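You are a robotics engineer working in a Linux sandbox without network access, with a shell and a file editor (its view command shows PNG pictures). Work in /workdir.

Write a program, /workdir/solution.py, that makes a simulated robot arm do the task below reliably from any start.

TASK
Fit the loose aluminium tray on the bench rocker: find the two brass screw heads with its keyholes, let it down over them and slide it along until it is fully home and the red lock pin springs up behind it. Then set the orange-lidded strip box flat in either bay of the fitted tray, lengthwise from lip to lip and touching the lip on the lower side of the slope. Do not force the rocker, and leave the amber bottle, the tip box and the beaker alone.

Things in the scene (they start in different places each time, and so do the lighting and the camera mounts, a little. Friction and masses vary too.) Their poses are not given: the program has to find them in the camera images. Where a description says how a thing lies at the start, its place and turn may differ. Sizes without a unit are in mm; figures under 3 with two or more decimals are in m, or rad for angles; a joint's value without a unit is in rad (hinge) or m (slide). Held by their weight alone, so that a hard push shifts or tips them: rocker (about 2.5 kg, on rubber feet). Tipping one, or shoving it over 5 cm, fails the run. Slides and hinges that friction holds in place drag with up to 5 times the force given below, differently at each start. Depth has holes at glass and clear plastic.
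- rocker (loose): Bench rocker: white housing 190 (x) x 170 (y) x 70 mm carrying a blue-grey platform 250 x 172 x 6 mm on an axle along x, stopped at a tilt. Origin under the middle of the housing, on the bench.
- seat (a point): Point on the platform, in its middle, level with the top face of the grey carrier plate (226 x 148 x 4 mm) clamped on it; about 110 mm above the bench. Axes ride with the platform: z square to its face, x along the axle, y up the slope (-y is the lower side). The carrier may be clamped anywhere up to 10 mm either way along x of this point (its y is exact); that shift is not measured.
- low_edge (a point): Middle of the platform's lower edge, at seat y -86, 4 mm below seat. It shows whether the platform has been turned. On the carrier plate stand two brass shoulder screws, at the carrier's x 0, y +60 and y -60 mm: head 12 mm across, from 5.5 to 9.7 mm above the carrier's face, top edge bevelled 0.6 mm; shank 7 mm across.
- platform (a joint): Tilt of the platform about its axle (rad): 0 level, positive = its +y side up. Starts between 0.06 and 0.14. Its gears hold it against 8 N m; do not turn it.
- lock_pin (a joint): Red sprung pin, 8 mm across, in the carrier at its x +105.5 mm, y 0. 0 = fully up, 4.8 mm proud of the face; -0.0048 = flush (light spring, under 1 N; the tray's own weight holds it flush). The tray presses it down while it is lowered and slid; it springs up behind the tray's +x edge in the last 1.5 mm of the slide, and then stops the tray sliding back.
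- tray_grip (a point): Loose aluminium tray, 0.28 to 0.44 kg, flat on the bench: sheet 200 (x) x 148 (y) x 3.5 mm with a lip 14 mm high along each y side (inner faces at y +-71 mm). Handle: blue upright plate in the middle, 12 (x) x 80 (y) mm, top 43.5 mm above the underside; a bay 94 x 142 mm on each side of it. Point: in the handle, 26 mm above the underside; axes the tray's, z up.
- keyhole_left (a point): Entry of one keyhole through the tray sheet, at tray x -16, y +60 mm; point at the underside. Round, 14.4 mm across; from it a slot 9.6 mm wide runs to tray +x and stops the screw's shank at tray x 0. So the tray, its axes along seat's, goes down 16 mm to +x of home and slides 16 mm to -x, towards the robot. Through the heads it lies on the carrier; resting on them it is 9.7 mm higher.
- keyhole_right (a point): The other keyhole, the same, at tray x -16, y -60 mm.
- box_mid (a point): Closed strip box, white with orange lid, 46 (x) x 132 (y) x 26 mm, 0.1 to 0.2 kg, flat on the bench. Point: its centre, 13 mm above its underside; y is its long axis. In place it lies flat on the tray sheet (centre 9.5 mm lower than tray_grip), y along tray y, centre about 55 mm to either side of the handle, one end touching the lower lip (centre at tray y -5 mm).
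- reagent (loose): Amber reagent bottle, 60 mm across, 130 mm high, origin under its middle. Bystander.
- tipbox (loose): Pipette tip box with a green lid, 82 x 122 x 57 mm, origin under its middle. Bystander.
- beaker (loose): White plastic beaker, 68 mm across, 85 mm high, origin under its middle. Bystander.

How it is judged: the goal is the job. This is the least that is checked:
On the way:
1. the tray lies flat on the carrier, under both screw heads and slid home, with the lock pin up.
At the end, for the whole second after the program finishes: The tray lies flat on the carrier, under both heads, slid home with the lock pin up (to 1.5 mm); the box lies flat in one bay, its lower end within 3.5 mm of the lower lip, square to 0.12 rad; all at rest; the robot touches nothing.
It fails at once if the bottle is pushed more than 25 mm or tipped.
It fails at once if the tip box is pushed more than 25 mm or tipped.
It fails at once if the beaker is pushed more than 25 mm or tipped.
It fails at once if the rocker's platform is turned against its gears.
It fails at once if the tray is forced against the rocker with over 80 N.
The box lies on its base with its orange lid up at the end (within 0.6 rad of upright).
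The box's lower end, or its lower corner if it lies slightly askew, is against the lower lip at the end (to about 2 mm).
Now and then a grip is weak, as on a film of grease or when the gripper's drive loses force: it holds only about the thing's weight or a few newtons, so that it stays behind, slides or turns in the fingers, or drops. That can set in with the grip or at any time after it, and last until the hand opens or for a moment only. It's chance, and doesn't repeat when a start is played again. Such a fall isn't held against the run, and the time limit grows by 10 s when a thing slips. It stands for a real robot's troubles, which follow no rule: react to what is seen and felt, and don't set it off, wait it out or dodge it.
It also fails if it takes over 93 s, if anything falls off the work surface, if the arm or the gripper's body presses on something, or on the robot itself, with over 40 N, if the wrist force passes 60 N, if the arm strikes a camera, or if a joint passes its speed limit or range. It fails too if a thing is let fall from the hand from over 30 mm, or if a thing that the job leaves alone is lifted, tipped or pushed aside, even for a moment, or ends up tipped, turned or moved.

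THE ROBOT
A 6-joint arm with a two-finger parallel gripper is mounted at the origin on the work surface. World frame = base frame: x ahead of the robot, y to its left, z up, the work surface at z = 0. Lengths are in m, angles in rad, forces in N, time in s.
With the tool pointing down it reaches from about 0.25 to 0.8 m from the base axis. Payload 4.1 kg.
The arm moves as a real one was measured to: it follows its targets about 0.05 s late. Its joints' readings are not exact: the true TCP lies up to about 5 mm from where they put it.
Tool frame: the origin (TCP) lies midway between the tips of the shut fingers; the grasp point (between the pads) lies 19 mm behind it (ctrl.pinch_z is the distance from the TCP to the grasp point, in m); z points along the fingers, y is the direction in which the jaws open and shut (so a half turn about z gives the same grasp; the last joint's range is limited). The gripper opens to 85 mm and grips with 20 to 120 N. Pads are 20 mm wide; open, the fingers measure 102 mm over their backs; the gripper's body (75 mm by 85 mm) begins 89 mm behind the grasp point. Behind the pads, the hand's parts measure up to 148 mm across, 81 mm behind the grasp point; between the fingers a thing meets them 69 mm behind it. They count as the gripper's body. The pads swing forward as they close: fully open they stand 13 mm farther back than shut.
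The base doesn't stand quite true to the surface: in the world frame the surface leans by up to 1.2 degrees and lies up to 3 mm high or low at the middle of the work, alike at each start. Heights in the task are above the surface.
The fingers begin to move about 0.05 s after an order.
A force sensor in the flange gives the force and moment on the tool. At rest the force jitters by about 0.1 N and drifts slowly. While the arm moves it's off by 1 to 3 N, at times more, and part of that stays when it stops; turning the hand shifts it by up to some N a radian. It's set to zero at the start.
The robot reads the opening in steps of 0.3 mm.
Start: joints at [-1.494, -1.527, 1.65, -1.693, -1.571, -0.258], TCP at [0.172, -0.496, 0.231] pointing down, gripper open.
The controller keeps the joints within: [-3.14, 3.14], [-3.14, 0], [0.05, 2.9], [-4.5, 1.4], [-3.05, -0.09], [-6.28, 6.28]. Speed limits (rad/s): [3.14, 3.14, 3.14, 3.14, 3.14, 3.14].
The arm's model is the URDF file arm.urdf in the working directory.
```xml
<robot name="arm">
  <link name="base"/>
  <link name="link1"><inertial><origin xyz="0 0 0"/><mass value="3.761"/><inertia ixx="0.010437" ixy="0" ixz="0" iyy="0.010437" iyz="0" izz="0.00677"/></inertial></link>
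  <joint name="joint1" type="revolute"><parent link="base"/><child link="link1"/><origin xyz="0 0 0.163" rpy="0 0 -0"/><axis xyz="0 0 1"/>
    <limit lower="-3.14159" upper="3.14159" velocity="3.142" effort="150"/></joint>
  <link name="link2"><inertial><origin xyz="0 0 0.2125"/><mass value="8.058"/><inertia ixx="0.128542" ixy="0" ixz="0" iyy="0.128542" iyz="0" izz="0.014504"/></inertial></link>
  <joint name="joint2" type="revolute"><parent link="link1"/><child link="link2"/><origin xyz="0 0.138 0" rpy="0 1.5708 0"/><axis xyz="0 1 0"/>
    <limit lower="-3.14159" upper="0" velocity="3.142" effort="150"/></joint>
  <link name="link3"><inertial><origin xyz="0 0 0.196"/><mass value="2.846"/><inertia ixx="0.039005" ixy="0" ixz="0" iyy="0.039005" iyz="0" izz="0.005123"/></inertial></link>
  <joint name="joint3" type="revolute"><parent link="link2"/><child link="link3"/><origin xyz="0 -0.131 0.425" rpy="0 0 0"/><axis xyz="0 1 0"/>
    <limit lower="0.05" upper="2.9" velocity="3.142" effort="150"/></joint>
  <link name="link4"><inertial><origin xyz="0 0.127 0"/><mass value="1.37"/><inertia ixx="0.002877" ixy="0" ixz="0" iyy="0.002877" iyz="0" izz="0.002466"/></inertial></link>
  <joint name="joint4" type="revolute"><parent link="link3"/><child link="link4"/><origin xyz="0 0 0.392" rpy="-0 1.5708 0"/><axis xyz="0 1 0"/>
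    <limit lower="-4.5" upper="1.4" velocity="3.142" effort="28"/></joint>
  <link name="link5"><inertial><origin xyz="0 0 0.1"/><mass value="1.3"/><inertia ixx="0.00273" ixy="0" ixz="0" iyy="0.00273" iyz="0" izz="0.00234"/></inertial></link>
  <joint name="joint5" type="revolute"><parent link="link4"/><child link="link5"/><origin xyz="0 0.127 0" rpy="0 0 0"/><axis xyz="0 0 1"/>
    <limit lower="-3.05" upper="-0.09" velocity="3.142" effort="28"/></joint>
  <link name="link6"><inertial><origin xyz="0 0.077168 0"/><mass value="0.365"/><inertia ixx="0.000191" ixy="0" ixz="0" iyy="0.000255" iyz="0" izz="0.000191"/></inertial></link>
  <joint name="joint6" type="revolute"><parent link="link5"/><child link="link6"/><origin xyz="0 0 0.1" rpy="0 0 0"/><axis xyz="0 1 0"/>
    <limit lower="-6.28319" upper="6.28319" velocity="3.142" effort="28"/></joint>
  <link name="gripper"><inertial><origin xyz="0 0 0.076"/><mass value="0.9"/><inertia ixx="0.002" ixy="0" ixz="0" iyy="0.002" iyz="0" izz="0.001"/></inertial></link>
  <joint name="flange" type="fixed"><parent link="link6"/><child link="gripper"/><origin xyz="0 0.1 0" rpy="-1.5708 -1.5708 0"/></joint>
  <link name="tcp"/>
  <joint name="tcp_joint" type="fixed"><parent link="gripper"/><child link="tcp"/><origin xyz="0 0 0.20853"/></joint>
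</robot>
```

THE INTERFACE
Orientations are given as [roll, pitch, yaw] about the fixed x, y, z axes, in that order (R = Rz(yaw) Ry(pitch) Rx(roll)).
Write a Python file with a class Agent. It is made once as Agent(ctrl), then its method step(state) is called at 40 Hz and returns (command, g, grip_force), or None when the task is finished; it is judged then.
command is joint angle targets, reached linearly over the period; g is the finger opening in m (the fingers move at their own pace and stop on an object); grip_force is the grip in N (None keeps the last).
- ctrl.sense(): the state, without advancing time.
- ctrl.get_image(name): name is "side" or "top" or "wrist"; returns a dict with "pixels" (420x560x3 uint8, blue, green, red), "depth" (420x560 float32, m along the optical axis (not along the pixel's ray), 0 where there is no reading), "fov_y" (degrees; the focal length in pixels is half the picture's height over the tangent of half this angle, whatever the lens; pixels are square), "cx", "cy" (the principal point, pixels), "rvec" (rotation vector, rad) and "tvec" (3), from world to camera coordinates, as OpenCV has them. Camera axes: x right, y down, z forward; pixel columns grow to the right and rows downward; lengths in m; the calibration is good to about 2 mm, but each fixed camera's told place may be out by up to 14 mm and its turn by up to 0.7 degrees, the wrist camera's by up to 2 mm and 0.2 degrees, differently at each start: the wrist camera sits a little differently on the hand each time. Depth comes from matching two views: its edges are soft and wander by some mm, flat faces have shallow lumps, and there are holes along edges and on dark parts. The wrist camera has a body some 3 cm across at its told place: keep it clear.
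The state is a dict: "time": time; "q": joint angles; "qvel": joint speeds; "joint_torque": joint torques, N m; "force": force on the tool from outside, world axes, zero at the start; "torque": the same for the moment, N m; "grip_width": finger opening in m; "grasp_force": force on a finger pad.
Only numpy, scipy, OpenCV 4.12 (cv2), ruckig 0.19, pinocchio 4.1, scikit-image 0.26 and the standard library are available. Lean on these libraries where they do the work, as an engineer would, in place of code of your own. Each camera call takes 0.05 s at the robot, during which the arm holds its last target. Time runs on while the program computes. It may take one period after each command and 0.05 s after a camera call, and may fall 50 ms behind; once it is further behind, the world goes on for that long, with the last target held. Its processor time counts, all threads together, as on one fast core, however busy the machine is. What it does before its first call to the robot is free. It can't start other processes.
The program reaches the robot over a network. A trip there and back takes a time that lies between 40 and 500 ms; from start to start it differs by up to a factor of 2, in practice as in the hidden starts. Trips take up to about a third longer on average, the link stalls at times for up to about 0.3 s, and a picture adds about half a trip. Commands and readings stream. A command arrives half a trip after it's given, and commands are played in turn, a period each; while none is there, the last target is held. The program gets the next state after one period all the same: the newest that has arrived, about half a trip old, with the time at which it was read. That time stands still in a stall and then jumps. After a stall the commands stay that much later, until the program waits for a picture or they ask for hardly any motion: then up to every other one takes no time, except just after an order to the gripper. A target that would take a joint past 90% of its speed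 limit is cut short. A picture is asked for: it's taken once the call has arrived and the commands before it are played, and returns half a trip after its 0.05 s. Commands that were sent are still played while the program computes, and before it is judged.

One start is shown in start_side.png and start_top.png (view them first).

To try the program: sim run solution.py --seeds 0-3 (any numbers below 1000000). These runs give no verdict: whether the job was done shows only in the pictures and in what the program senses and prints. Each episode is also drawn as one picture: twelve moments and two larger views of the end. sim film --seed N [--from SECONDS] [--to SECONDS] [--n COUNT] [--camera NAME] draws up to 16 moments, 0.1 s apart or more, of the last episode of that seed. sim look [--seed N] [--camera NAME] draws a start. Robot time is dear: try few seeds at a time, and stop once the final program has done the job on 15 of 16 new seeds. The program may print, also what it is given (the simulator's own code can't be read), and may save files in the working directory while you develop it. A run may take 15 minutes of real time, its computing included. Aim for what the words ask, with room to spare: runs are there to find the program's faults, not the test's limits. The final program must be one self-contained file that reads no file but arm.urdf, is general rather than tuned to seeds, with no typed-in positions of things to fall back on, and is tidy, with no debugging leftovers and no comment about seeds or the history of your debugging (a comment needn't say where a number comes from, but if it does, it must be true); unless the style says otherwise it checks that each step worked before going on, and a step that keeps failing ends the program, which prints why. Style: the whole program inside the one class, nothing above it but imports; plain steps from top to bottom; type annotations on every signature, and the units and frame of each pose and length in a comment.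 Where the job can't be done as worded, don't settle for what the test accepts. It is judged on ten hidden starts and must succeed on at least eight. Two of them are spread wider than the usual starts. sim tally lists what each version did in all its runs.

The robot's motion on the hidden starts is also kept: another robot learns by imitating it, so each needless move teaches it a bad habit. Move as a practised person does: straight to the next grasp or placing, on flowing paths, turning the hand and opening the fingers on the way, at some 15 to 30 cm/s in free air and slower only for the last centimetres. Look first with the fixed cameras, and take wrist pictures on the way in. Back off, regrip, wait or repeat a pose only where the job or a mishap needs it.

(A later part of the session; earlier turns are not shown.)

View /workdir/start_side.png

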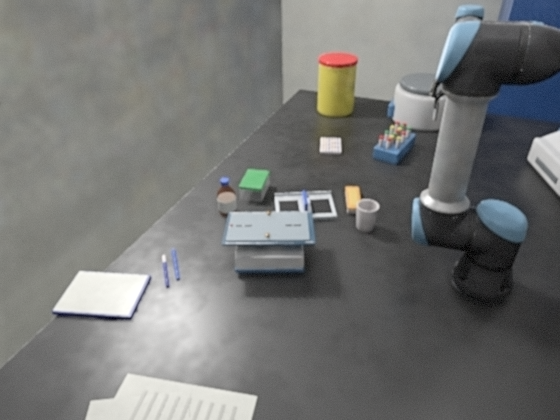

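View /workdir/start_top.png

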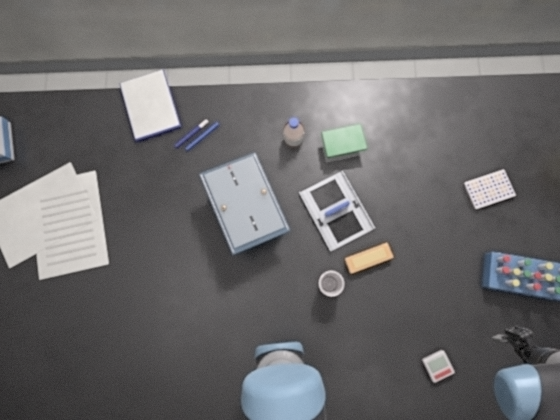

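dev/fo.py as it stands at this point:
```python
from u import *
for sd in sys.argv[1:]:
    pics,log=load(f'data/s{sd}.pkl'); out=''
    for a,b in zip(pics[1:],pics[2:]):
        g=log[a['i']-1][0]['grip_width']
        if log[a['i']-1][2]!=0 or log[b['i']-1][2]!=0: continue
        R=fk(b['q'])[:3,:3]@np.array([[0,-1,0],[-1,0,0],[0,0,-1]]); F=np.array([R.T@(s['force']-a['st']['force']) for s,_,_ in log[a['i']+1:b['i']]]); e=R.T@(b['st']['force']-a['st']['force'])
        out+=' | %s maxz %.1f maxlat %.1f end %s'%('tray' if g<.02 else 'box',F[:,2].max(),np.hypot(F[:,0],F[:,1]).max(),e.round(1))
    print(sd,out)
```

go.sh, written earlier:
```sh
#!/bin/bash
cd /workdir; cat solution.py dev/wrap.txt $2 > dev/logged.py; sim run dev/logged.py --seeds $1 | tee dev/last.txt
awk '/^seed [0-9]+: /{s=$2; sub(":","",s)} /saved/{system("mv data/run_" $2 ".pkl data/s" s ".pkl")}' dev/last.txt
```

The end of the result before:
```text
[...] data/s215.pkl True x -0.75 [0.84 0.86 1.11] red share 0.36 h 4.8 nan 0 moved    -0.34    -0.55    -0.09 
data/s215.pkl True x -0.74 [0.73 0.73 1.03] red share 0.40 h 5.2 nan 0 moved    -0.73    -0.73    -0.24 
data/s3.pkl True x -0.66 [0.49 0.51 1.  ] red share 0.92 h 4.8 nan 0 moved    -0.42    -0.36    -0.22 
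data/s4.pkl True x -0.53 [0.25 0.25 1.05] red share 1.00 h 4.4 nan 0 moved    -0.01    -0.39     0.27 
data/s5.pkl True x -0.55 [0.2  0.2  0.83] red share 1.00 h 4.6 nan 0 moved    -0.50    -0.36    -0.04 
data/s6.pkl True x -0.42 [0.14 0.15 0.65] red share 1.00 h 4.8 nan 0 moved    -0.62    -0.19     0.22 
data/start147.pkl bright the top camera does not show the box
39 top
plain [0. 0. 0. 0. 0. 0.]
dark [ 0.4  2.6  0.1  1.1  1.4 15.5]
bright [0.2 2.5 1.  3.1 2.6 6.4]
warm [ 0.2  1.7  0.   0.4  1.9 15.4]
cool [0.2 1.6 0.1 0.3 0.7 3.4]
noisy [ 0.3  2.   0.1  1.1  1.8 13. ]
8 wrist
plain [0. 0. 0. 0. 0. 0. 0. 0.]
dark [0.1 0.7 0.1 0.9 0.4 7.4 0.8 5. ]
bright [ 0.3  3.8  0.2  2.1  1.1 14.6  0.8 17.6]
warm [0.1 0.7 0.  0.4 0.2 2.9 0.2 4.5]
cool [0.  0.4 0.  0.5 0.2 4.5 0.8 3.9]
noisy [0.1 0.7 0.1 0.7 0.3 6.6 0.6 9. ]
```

```bash
cd /workdir && dev/go.sh 215-217 dev/wrap2.txt && cd dev && python fo.py 215 216 217
```

```text
seed 215: ran (23.3 s, 0.12 s of it while the program computed)
  peaks (forces smoothed over 0.04 s; joint_speed as a share of its limit): {'wrist_N': 7.81, 'joint_speed': 0.47}
  printed:
      7.3 tray   22.28   24.32   44.34 |  -0.3   -1.2    3.0 hand   -1.06    0.09   12.26 |  -1.6  False c0.99 t0.99 b1.00 t0.99 t0.98 c0.94
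     10.4 tray   -0.54    0.37    0.40 |   1.7   -0.8    1.0 hand   -1.20    0.29   12.51 |  -2.8  True t1.00 c0.99
     18.6 box   -54.60    0.68   40.05 |  11.6   11.1    4.0 hand   -0.73   -1.26    5.44 |  -7.0  False b1.00 b1.00 t0.93
     20.4 box   -55.00   -5.63    3.85 |   1.8    5.4   -2.0 hand   -0.80   -3.51    5.31 |  -8.5  True b0.93 t0.96
     21.7 box   -54.83   -6.18    3.81 |  -2.9    1.5   -0.8 hand   -0.80   -3.51    5.31 |  -8.5  True b1.00 t0.99
    Done: the tray is home and the box lies against its lower lip.
    saved 8743
seed 216: ran (24.82 s, 0.12 s of it while the program computed)
  peaks (forces smoothed over 0.04 s; joint_speed as a share of its limit): {'wrist_N': 7.76, 'joint_speed': 0.37}
  printed:
    Setback at 5.1 s: the tray slipped out of the fingers.
      9.6 tray   22.59   24.88   41.72 | -22.8   -0.9    1.3 hand   -0.10    0.00   12.47 |   1.0  False c0.77 t0.96 b1.00 t0.99 t1.00 t0.99 c0.97
     12.6 tray   -0.49    0.12    0.75 |   1.6   -3.2   -0.3 hand   -0.28    0.10   12.32 |  -0.1  True t1.00 c0.99
     20.3 box   -56.06    0.78   39.95 |   9.0   14.8    2.3 hand    0.41   -1.01    5.57 |  -7.6  False b1.00 b0.92 t0.93
     22.0 box   -54.65   -5.03    3.94 |   3.7   -1.5   -2.0 hand    0.17   -0.86    5.56 |  -9.5  True b0.97 t1.00
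     23.3 box   -55.20   -5.29    3.84 |  -3.1   10.4    5.2 hand    0.17   -0.86    5.56 |  -9.5  True b1.00 t0.92
    Done: the tray is home and the box lies against its lower lip.
    saved 72856
seed 217: ran (31.09 s, 0.1 s of it while the program computed)
  peaks (forces smoothed over 0.04 s; joint_speed as a share of its limit): {'wrist_N': 7.79, 'joint_speed': 0.34}
  printed:
    Setback at 5.7 s: the tray slipped out of the fingers.
    Setback at 8.8 s: the tray slipped out of the fingers.
     14.3 tray   23.61   23.15   43.55 |   4.6   -1.8    1.7 hand   -0.29    0.53   12.39 |  -3.5  False c0.62 t1.00 b1.00 t0.99 t1.00 t1.00 t0.98 c1.00
     17.4 tray   -0.54    0.27    0.60 |   3.3   -3.0    0.4 hand   -0.51    0.57   12.24 |  -6.2  True t1.00 c0.99
     26.2 box   -56.21   -0.43   39.58 |   7.7    2.9    4.8 hand    0.38   -0.16    5.51 |  -4.7  False b1.00 b0.98 t0.93
     27.9 box   -54.92   -5.90    3.79 |   3.1    3.2    0.4 hand    0.13   -0.30    5.47 |  -7.4  True b1.00 t1.00
     29.4 box   -54.74   -6.40    3.62 |  -2.5   -3.2    0.4 hand    0.13   -0.30    5.47 |  -7.4  True b1.00 t0.96
    Done: the tray is home and the box lies against its lower lip.
    saved 45325
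seed 215 drawn, picture: /workdir/pics/film_63_215.png
seed 216 drawn, picture: /workdir/pics/film_63_216.png
seed 217 drawn, picture: /workdir/pics/film_63_217.png
3 run
215  | tray maxz 0.9 maxlat 1.9 end [ 6.4  0.  -1.2] | box maxz 3.4 maxlat 2.5 end [0.3 2.1 1.8]
216  | tray maxz 1.6 maxlat 3.0 end [ 6.3 -0.5 -1.7] | box maxz 6.5 maxlat 3.9 end [0.4 7.8 1.6]
217  | tray maxz 1.8 maxlat 1.5 end [ 6.4  0.6 -1.8] | box maxz 1.5 maxlat 3.0 end [0.8 2.4 0.8]
```

```bash
cd /workdir/dev && cat tr.py u.py wrap.txt; python - <<'E'
from u import *
for sd,t0,t1 in ((216,3.6,5.6),(217,4.2,6.2),(217,7.2,9.2),(217,10.4,12.2)):
    pics,log=load(f'data/s{sd}.pkl'); print(sd)
    for s,q,g in log[::3]:
        if t0<s['time']<t1: print('%.2f'%s['time'],'z %.1f'%(fk(s['q'])[2,3]*1e3),'w %.1f'%(s['grip_width']*1e3),'gf %.1f'%s['grasp_force'],np.round(s['force'],1),g)
E
```

```bash
cd /workdir && sim tally | tail -30; sim film --seed 217 --from 4 --to 12 --n 16 --camera side
```

```text
from u import *
pics,log=load(f'data/s{sys.argv[1]}.pkl'); t0,t1=map(float,sys.argv[2:4]); st=int(sys.argv[4]) if len(sys.argv)>4 else 2; P={p['i'] for p in pics}
for i,(s,q,g) in enumerate(log):
    if t0<=s['time']<=t1 and (i%st==0 or i in P): print(i,'%.2f'%s['time'],(fk(q)[:3,3]*1e3).round(1),(fk(s['q'])[:3,3]*1e3).round(1),s['force'].round(1),'g %.0f w %.1f F %.0f'%(g*1e3,s['grip_width']*1e3,s['grasp_force']),'PIC' if i in P else '')
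import numpy as np, cv2, pickle, pinocchio as pin
np.set_printoptions(precision=4,suppress=True,linewidth=160)
M=pin.buildModelFromUrdf('/workdir/arm.urdf'); D=M.createData(); F=M.getFrameId('tcp')
def fk(q):
    pin.framesForwardKinematics(M,D,np.array(q)); return D.oMf[F].homogeneous.copy()
def camT(im):
    T=np.eye(4); T[:3,:3]=cv2.Rodrigues(np.array(im['rvec']))[0]; T[:3,3]=im['tvec']; return np.linalg.inv(T)
def foc(im): return 210/np.tan(np.radians(im['fov_y'])/2)
def cloud(im):
    v,u=np.mgrid[:420,:560]; f=foc(im); z=im['depth']
    P=np.stack([(u-im['cx'])/f*z,(v-im['cy'])/f*z,z],-1); T=camT(im)
    return P@T[:3,:3].T+T[:3,3]
def grid(ims,n):
    ims=list(ims)
    while len(ims)%n: ims.append(ims[0]*0)
    return np.vstack([np.hstack(ims[i:i+n]) for i in range(0,len(ims),n)])
def load(p): return pickle.load(open(p,'rb'))
def ortho(im,T,xr,yr,z,res=.00025,img=None):
    xs=np.arange(xr[0],xr[1],res); ys=np.arange(yr[0],yr[1],res); X,Y=np.meshgrid(xs,ys)
    P=np.stack([X,Y,X*0+z,X*0+1],-1)@(np.linalg.inv(camT(im))@T).T; f=foc(im)
    return cv2.remap(im['pixels'] if img is None else img,(P[...,0]/P[...,2]*f+im['cx']).astype('f4'),(P[...,1]/P[...,2]*f+im['cy']).astype('f4'),cv2.INTER_CUBIC)
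def plane(p,ts=(.004,.002,.001)):
    k=np.ones(len(p),bool)
    for t in ts:
        c=p[k].mean(0); n=np.linalg.eigh(np.cov(p[k].T))[1][:,0]; n*=np.sign(n[2]); k=abs((p-c)@n)<t
    return c,n,np.std((p[k]-c)@n)
import sys,os,time; sys.path.insert(0,'/workdir'); os.chdir('/workdir')
from scipy.spatial.transform import Rotation as Rot
class Fake:
    pinch_z=.0188
    def get_image(s,n): return s.im
    def sense(s): return s.im.get('st',{'q':np.array([-1.494,-1.527,1.65,-1.693,-1.571,-.258]),'time':0})
def agent():
    import solution; return solution.Agent(Fake())
def view(a,im): a.ctrl.im=im; return a.look('wrist')
def pp(T): return 'None' if T is None else '%8.2f %8.2f %8.2f |%8.1f %8.1f %8.1f'%(*(T[:3,3]*1e3),*(Rot.from_matrix(T[:3,:3]).as_euler('xyz')*1e3))
inv=np.linalg.inv

import pickle as _pk
_Base = Agent
class _Ctrl:
    def __init__(s, c, a): s.c, s.a, s.pinch_z = c, a, c.pinch_z
    def sense(s):
        st = s.c.sense()
        if s.a._pics: s.a._pics[-1]['st'] = st
        return st
    def get_image(s, n):
        im = s.c.get_image(n); d = dict(im); d['name'] = n; d['q'] = s.a.q.copy(); d['i'] = len(s.a._log); s.a._pics.append(d); return im
class Agent(_Base):
    def __init__(s, ctrl):
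        s._pics, s._log = [], []
        super().__init__(_Ctrl(ctrl, s))
    def step(s, st):
        try:
            r = super().step(st)
        except Exception:
            import traceback; print(traceback.format_exc()); r = None
        s._log.append((dict(st), s.q.copy(), s.opening))
        if r is None:
            s.ctrl.get_image('top'); s.ctrl.sense()
            h = int(s._pics[0]['tvec'][0] * 1e7) % 100000
            _pk.dump((s._pics, s._log), open(f'/workdir/data/run_{h}.pkl', 'wb')); print('saved', h)
        return r
216
3.63 z 79.9 w 34.0 gf 0.0 [-2.7 -0.5 -0. ] 0.034
3.71 z 65.5 w 34.0 gf 0.0 [-3.2  1.1  0.1] 0.034
3.78 z 50.3 w 34.0 gf 0.0 [-2.9 -0.  -0.2] 0.034
3.87 z 34.7 w 34.0 gf 0.0 [-2.9 -0.1 -0.2] 0.034
3.94 z 23.6 w 34.0 gf 0.0 [-2.8 -0.6  0. ] 0.034
4.02 z 16.8 w 34.0 gf 0.0 [-3.1 -0.6 -0.3] 0.034
4.09 z 13.9 w 34.0 gf 0.0 [-3.2 -0.8  0.4] 0.0
4.16 z 13.3 w 34.0 gf 0.0 [-3.3 -0.4  1. ] 0.0
4.24 z 13.4 w 31.6 gf 0.0 [-3.1 -0.6  0.5] 0.0
4.31 z 13.5 w 21.8 gf 0.0 [-3.3 -0.9  0.6] 0.0
4.39 z 13.5 w 10.4 gf 32.1 [-5.2  0.1  2.2] 0.0
4.46 z 13.6 w 10.4 gf 32.4 [-4.9 -0.   3.7] 0.0
4.53 z 13.6 w 10.4 gf 32.4 [-4.6 -0.1  3.2] 0.0
4.61 z 13.8 w 10.4 gf 31.7 [-2.4 -1.  -2. ] 0.0
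4.68 z 15.6 w 10.7 gf 26.0 [-2.3 -0.9 -2.6] 0.0
4.77 z 21.7 w 11.0 gf 14.8 [-2.  -1.3 -1.8] 0.0
4.84 z 31.8 w 11.0 gf 11.7 [-2.  -0.7 -2.6] 0.0
4.91 z 44.6 w 10.7 gf 11.7 [-1.7 -0.5 -1.1] 0.0
4.99 z 64.9 w 0.0 gf 0.0 [-3.  -1.3 -1.1] 0.0
5.05 z 80.8 w 0.0 gf 0.0 [-2.8 -0.5 -0.4] 0.0
5.13 z 102.8 w 0.0 gf 0.0 [-3.  -0.9  1.8] 0.034
5.21 z 113.4 w 0.0 gf 0.0 [-3.2 -0.9  1.7] 0.034
5.28 z 114.4 w 1.5 gf 0.0 [-3.3  0.1  0.1] 0.034
5.36 z 113.9 w 12.2 gf 0.0 [-3.  -0.1  0. ] 0.034
5.43 z 113.7 w 23.5 gf 0.0 [-2.8 -0.2  0.1] 0.034
5.51 z 113.7 w 33.4 gf 0.0 [-3.1 -0.1 -0. ] 0.034
217
4.21 z 86.1 w 34.0 gf 0.0 [1.7 0.9 1.1] 0.034
4.28 z 76.1 w 34.0 gf 0.0 [0.7 0.4 1.3] 0.034
4.36 z 60.4 w 34.0 gf 0.0 [1.8 0.5 0.2] 0.034
4.43 z 45.8 w 34.0 gf 0.0 [ 1.6  1.2 -0.9] 0.034
4.50 z 34.2 w 34.0 gf 0.0 [ 0.7  1.9 -0.9] 0.034
4.58 z 23.4 w 34.0 gf 0.0 [ 1.4  1.5 -1.1] 0.034
4.66 z 18.4 w 34.0 gf 0.0 [ 1.   0.8 -0.5] 0.0
4.73 z 16.5 w 34.0 gf 0.0 [1.4 1.  0.1] 0.0
4.81 z 16.4 w 34.0 gf 0.0 [1.1 1.1 0.4] 0.0
4.88 z 16.6 w 25.6 gf 0.0 [0.9 1.1 0.3] 0.0
4.95 z 16.6 w 15.5 gf 0.0 [0.9 1.2 0.1] 0.0
5.03 z 16.8 w 10.4 gf 33.1 [-0.6  2.   2.7] 0.0
5.11 z 16.8 w 10.4 gf 33.1 [-0.7  1.6  2.5] 0.0
5.18 z 16.8 w 10.4 gf 32.9 [0.3 1.6 1.2] 0.0
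5.26 z 17.2 w 10.4 gf 32.3 [ 1.4  1.6 -2.6] 0.0
5.33 z 19.9 w 11.0 gf 18.8 [ 1.1  0.7 -2.2] 0.0
5.40 z 25.6 w 11.0 gf 16.4 [ 1.8  0.3 -2.1] 0.0
5.48 z 37.7 w 11.0 gf 12.5 [ 1.4  0.7 -2.2] 0.0
5.54 z 49.5 w 9.5 gf 6.7 [ 2.2  0.4 -1.7] 0.0
5.63 z 72.4 w 0.0 gf 0.0 [ 1.9  0.8 -0.4] 0.0
5.71 z 93.2 w 0.0 gf 0.0 [0.3 1.3 0.4] 0.0
5.78 z 113.1 w 0.0 gf 0.0 [1.  0.4 2.4] 0.034
5.85 z 123.2 w 0.0 gf 0.0 [0.8 0.8 2.2] 0.034
5.92 z 124.8 w 0.6 gf 0.0 [ 0.7  0.9 -0.4] 0.034
6.01 z 124.1 w 12.2 gf 0.0 [ 0.8  0.9 -0.8] 0.034
6.08 z 123.9 w 23.5 gf 0.0 [ 0.8  1.1 -0.6] 0.034
6.16 z 123.9 w 33.4 gf 0.0 [ 0.7  0.8 -0.4] 0.034
217
7.22 z 46.3 w 34.0 gf 0.0 [ 0.3  0.6 -0.9] 0.034
7.30 z 31.5 w 34.0 gf 0.0 [ 1.1  0.6 -1.3] 0.034
7.37 z 23.3 w 34.0 gf 0.0 [ 0.9  1.1 -1. ] 0.034
7.45 z 18.0 w 34.0 gf 0.0 [ 1.4  1.5 -0.7] 0.0
7.53 z 16.5 w 34.0 gf 0.0 [ 0.9  1.5 -0.1] 0.0
7.60 z 16.5 w 34.0 gf 0.0 [1.  1.3 0.2] 0.0
7.67 z 16.6 w 25.6 gf 0.0 [1.  1.1 0.1] 0.0
7.74 z 16.7 w 15.5 gf 0.0 [ 1.2  1.2 -0.1] 0.0
7.83 z 16.8 w 10.4 gf 32.7 [-2.3  2.1  4.1] 0.0
7.90 z 16.8 w 10.4 gf 32.6 [-2.2  2.   3.7] 0.0
7.97 z 16.8 w 10.4 gf 32.5 [-1.5  1.8  2.5] 0.0
8.05 z 17.2 w 10.4 gf 31.9 [ 1.   1.  -3.6] 0.0
8.12 z 19.8 w 10.4 gf 31.9 [ 1.   1.  -4.2] 0.0
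8.20 z 26.3 w 10.4 gf 31.9 [ 1.   0.5 -5.3] 0.0
8.27 z 36.0 w 10.4 gf 31.9 [ 1.2  0.1 -3.7] 0.0
8.35 z 53.0 w 10.4 gf 31.9 [ 1.1  0.2 -3.9] 0.0
8.43 z 72.1 w 10.4 gf 31.9 [ 0.2  0.5 -3.4] 0.0
8.50 z 93.0 w 10.4 gf 27.7 [-0.2  0.6 -2.3] 0.0
8.56 z 109.5 w 10.4 gf 19.8 [ 0.9  1.7 -1.5] 0.0
8.65 z 135.4 w 0.3 gf 0.0 [-0.1  0.4  0. ] 0.0
8.72 z 153.5 w 0.0 gf 0.0 [ 1.4 -0.7  0.5] 0.0
8.80 z 172.3 w 0.0 gf 0.0 [0.7 0.5 1. ] 0.034
8.88 z 180.6 w 0.0 gf 0.0 [-0.   2.5  0.5] 0.034
8.95 z 181.8 w 0.0 gf 0.0 [0.4 1.3 0.4] 0.034
9.03 z 181.3 w 8.3 gf 0.0 [1. 1. 0.] 0.034
9.10 z 181.1 w 19.7 gf 0.0 [1. 1. 0.] 0.034
9.18 z 181.0 w 31.0 gf 0.0 [ 0.9  1.  -0.1] 0.034
217
10.47 z 151.7 w 34.0 gf 0.0 [0.4 0.2 1.4] 0.034
10.55 z 131.9 w 34.0 gf 0.0 [0.5 1.  0.8] 0.034
10.62 z 111.5 w 34.0 gf 0.0 [1.2 0.8 0.5] 0.034
10.70 z 90.4 w 34.0 gf 0.0 [ 0.6  1.6 -0.2] 0.034
10.77 z 72.0 w 34.0 gf 0.0 [ 0.2  1.4 -0.5] 0.034
10.85 z 51.1 w 34.0 gf 0.0 [ 1.6  0.6 -0.4] 0.034
10.93 z 35.9 w 34.0 gf 0.0 [ 1.5  1.6 -0.4] 0.034
10.99 z 26.3 w 34.0 gf 0.0 [ 1.4  1.5 -0.8] 0.034
11.03 z 22.9 w 34.0 gf 0.0 [ 1.2  1.2 -0.9] 0.0
11.03 z 22.9 w 34.0 gf 0.0 [ 1.2  1.2 -0.9] 0.0
11.22 z 17.0 w 34.0 gf 0.0 [ 0.9  1.1 -0. ] 0.0
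11.30 z 17.1 w 34.0 gf 0.0 [0.6 0.9 0.3] 0.0
11.38 z 16.8 w 34.0 gf 0.0 [ 0.7  0.7 -0. ] 0.0
11.44 z 16.8 w 28.0 gf 0.0 [ 0.8  0.8 -0.2] 0.0
11.53 z 16.8 w 15.5 gf 0.0 [ 0.8  0.9 -0.4] 0.0
11.60 z 16.9 w 10.4 gf 32.4 [-1.6  1.7  3.5] 0.0
11.68 z 16.9 w 10.4 gf 32.4 [-1.5  1.4  2.9] 0.0
11.75 z 16.9 w 10.4 gf 32.4 [-1.7  1.7  2.9] 0.0
11.82 z 16.9 w 10.4 gf 32.4 [-1.5  1.6  3. ] 0.0
11.90 z 16.9 w 10.4 gf 32.3 [-1.1  1.3  2.2] 0.0
11.97 z 17.2 w 10.4 gf 31.8 [ 0.6  0.7 -3.2] 0.0
12.04 z 19.0 w 10.4 gf 31.8 [ 0.4  0.4 -4.2] 0.0
12.12 z 24.6 w 10.4 gf 31.8 [ 1.2  1.  -4.5] 0.0
```

```text
versions 1-4: 24 runs
version 5, dev/logged.py: 3 runs, on seeds 0-2; peak wrist force 15 N, highest fall 0 mm, largest shift of a thing to be left alone 1 mm
version 6, dev/logged.py: 4 runs, on seeds 3-6; peak wrist force 13 N, highest fall 0 mm, largest shift of a thing to be left alone 1 mm
version 7, dev/logged.py: 1 runs, on seeds 10; peak wrist force 10 N, highest fall 142 mm, largest shift of a thing to be left alone 0 mm
version 8, dev/logged.py: 1 runs, on seeds 11; peak wrist force 6 N, highest fall 43 mm, largest shift of a thing to be left alone 0 mm
version 9, dev/logged.py: 1 runs, on seeds 12; peak wrist force 60 N, highest fall 35 mm, largest shift of a thing to be left alone 0 mm
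version 10, dev/logged.py: 1 runs, on seeds 12; peak wrist force 11 N, highest fall 36 mm, largest shift of a thing to be left alone 0 mm
version 11, dev/logged.py: 1 runs, on seeds 13; peak wrist force 47 N, highest fall 38 mm, largest shift of a thing to be left alone 0 mm
version 12, dev/logged.py: 1 runs, on seeds 14; peak wrist force 47 N, highest fall 40 mm, largest shift of a thing to be left alone 0 mm
version 13, dev/logged.py: 6 runs, on seeds 117,120,136-137,145,152; peak wrist force 11 N, highest fall 0 mm, largest shift of a thing to be left alone 0 mm
version 14, solution.py: 16 runs, on seeds 200-215; peak wrist force 14 N, highest fall 0 mm, largest shift of a thing to be left alone 1 mm
version 15, dev/logged.py: 1 runs, on seeds 215; peak wrist force 11 N, highest fall 0 mm, largest shift of a thing to be left alone 0 mm
version 16, dev/logged.py: 3 runs, on seeds 215-217; peak wrist force 8 N, highest fall 48 mm, largest shift of a thing to be left alone 0 mm
The program as it stands hasn't run.
picture: /workdir/pics/part_2_217.png
```

View /workdir/pics/part_2_217.png

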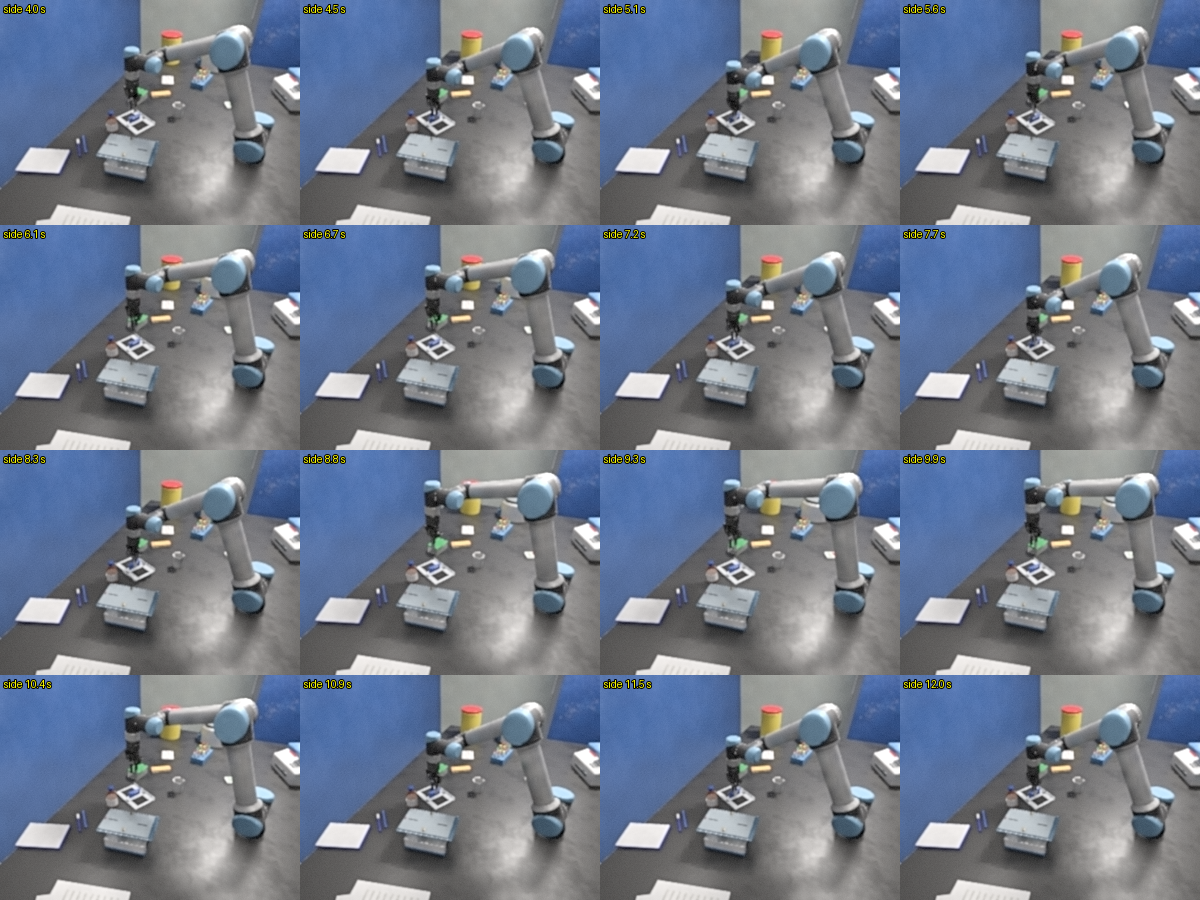

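```bash
cd /workdir && md5sum solution.py && sim run solution.py --seeds 220-223 && sim run solution.py --seeds 224-227
```

```text
bc69065594f45882515708d594c899f3  solution.py
seed 220: ran (23.02 s, 0.12 s of it while the program computed)
  peaks (forces smoothed over 0.04 s; joint_speed as a share of its limit): {'wrist_N': 9.83, 'joint_speed': 0.51}
  printed:
    Done: the tray is home and the box lies against its lower lip.
seed 221: ran (24.22 s, 0.17 s of it while the program computed)
  peaks (forces smoothed over 0.04 s; joint_speed as a share of its limit): {'wrist_N': 9.09, 'joint_speed': 0.44}
  printed:
    Done: the tray is home and the box lies against its lower lip.
seed 222: ran (23.36 s, 0.1 s of it while the program computed)
  peaks (forces smoothed over 0.04 s; joint_speed as a share of its limit): {'wrist_N': 7.73, 'joint_speed': 0.3}
  printed:
    Done: the tray is home and the box lies against its lower lip.
seed 223: ran (27.4 s, 0.1 s of it while the program computed)
  peaks (forces smoothed over 0.04 s; joint_speed as a share of its limit): {'wrist_N': 8.36, 'joint_speed': 0.3}
  printed:
    Setback at 5.4 s: the tray slipped out of the fingers.
    Done: the tray is home and the box lies against its lower lip.
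seed 220 drawn, picture: /workdir/pics/film_67_220.png
seed 221 drawn, picture: /workdir/pics/film_67_221.png
seed 222 drawn, picture: /workdir/pics/film_67_222.png
seed 223 drawn, picture: /workdir/pics/film_67_223.png
4 run
seed 224: ran (23.92 s, 0.14 s of it while the program computed)
  peaks (forces smoothed over 0.04 s; joint_speed as a share of its limit): {'wrist_N': 7.43, 'joint_speed': 0.33}
  printed:
    Done: the tray is home and the box lies against its lower lip.
seed 225: ran (24.37 s, 0.33 s of it while the program computed)
  peaks (forces smoothed over 0.04 s; joint_speed as a share of its limit): {'wrist_N': 9.32, 'joint_speed': 0.42}
  printed:
    Done: the tray is home and the box lies against its lower lip.
seed 226: ran (23.77 s, 0.26 s of it while the program computed)
  peaks (forces smoothed over 0.04 s; joint_speed as a share of its limit): {'wrist_N': 9.76, 'joint_speed': 0.22}
  printed:
    Done: the tray is home and the box lies against its lower lip.
seed 227: ran (23.38 s, 0.23 s of it while the program computed)
  peaks (forces smoothed over 0.04 s; joint_speed as a share of its limit): {'wrist_N': 9.7, 'joint_speed': 0.36}
  printed:
    Done: the tray is home and the box lies against its lower lip.
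seed 224 drawn, picture: /workdir/pics/film_71_224.png
seed 225 drawn, picture: /workdir/pics/film_71_225.png
seed 226 drawn, picture: /workdir/pics/film_71_226.png
seed 227 drawn, picture: /workdir/pics/film_71_227.png
4 run
```

```bash
cd /workdir && sim run solution.py --seeds 228-231 | grep -v drawn && sim run solution.py --seeds 232-235 | grep -v drawn
```

```text
seed 228: ran (30.95 s, 0.3 s of it while the program computed)
  peaks (forces smoothed over 0.04 s; joint_speed as a share of its limit): {'wrist_N': 7.39, 'joint_speed': 0.43}
  printed:
    Setback at 5.9 s: the tray slipped out of the fingers.
    Setback at 8.9 s: the tray slipped out of the fingers.
    Done: the tray is home and the box lies against its lower lip.
seed 229: ran (22.97 s, 0.41 s of it while the program computed)
  peaks (forces smoothed over 0.04 s; joint_speed as a share of its limit): {'wrist_N': 9.77, 'joint_speed': 0.31}
  printed:
    Done: the tray is home and the box lies against its lower lip.
seed 230: ran (24.62 s, 0.23 s of it while the program computed)
  peaks (forces smoothed over 0.04 s; joint_speed as a share of its limit): {'wrist_N': 9.59, 'joint_speed': 0.26}
  printed:
    Done: the tray is home and the box lies against its lower lip.
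seed 231: ran (25.18 s, 0.38 s of it while the program computed)
  peaks (forces smoothed over 0.04 s; joint_speed as a share of its limit): {'wrist_N': 9.91, 'joint_speed': 0.47}
  printed:
    Done: the tray is home and the box lies against its lower lip.
4 run
seed 232: ran (23.3 s, 0.28 s of it while the program computed)
  peaks (forces smoothed over 0.04 s; joint_speed as a share of its limit): {'wrist_N': 9.41, 'joint_speed': 0.36}
  printed:
    Done: the tray is home and the box lies against its lower lip.
seed 233: ran (27.02 s, 0.21 s of it while the program computed)
  peaks (forces smoothed over 0.04 s; joint_speed as a share of its limit): {'wrist_N': 9.77, 'joint_speed': 0.37}
  printed:
    Setback at 16.5 s: the box slipped out of the fingers.
    Done: the tray is home and the box lies against its lower lip.
seed 234: ran (23.69 s, 0.19 s of it while the program computed)
  peaks (forces smoothed over 0.04 s; joint_speed as a share of its limit): {'wrist_N': 7.16, 'joint_speed': 0.22}
  printed:
    Done: the tray is home and the box lies against its lower lip.
seed 235: ran (23.74 s, 0.25 s of it while the program computed)
  peaks (forces smoothed over 0.04 s; joint_speed as a share of its limit): {'wrist_N': 8.89, 'joint_speed': 0.42}
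  printed:
    Done: the tray is home and the box lies against its lower lip.
4 run
```

```bash
cd /workdir && sim tally | tail -4; python - <<'E'
import cv2,glob,numpy as np
for k,r in enumerate((range(220,228),range(228,236))):
    ims=[]
    for s in r:
        f=sorted(glob.glob(f'pics/film_*_{s}.png'))[-1]; im=cv2.imread(f)[755:1065,:600].copy(); cv2.putText(im,str(s),(5,25),0,.8,(0,255,255),2); ims.append(im)
    cv2.imwrite(f'pics/end{k}.png',np.vstack([np.hstack(ims[i:i+2]) for i in range(0,8,2)]))
E
awk 'length>120' solution.py; python -m pyflakes solution.py 2>/dev/null; grep -n -i "seed\|debug\|todo" solution.py; sed -n 760,800p solution.py
```

View /workdir/pics/end0.png

View /workdir/pics/end1.png

```text
version 14, solution.py: 16 runs, on seeds 200-215; peak wrist force 14 N, highest fall 0 mm, largest shift of a thing to be left alone 1 mm
version 15, dev/logged.py: 1 runs, on seeds 215; peak wrist force 11 N, highest fall 0 mm, largest shift of a thing to be left alone 0 mm
version 16, dev/logged.py: 3 runs, on seeds 215-217; peak wrist force 8 N, highest fall 48 mm, largest shift of a thing to be left alone 0 mm
version 17, solution.py as it stands: 16 runs, on seeds 220-235; peak wrist force 10 N, highest fall 13 mm, largest shift of a thing to be left alone 0 mm
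        return pose

    @staticmethod
    def apply(pose: Array, points: Array) -> Array:
        return points @ pose[:3, :3].T + pose[:3, 3]

    @staticmethod
    def unit(vectors: Array) -> Array:
        return vectors / (norm(vectors, axis=-1, keepdims=True) + 1e-12)
```

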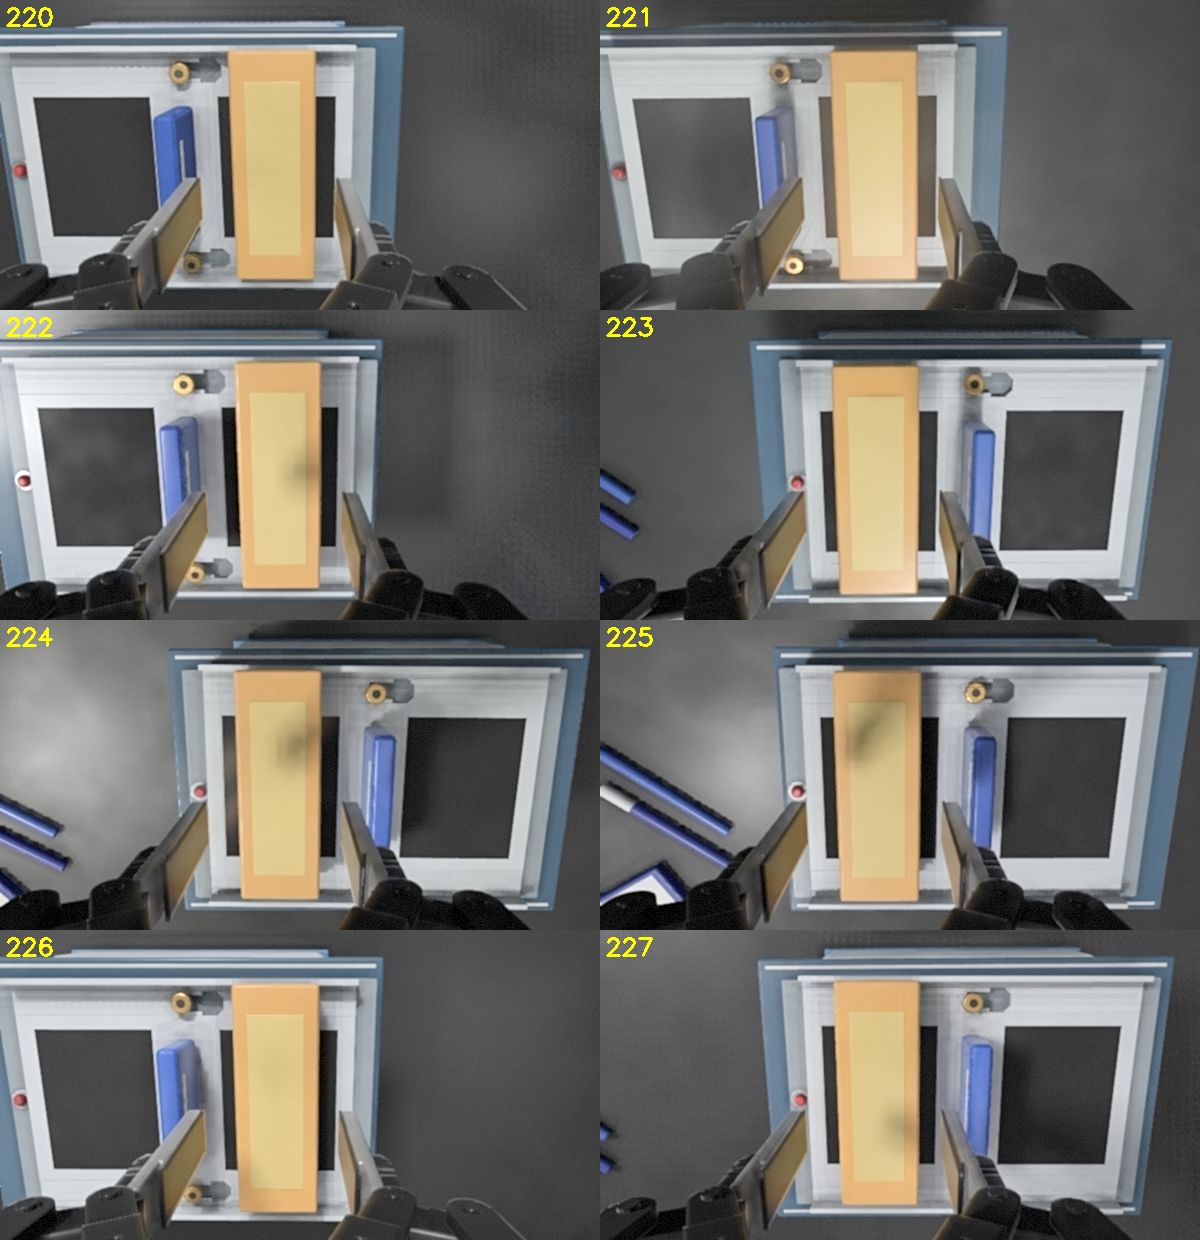

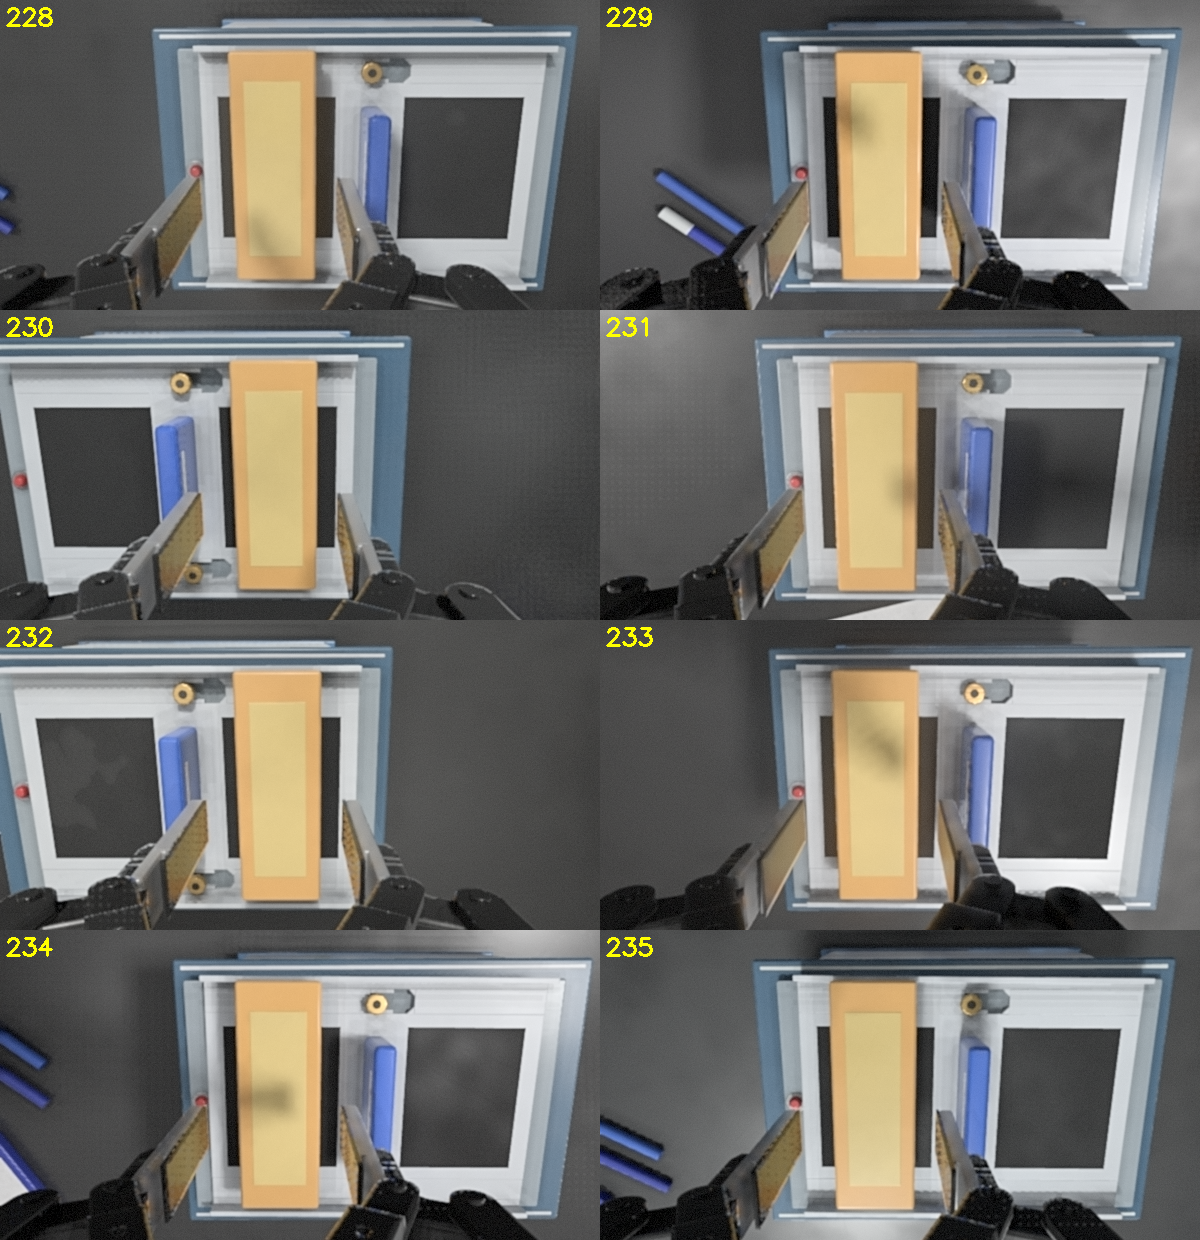

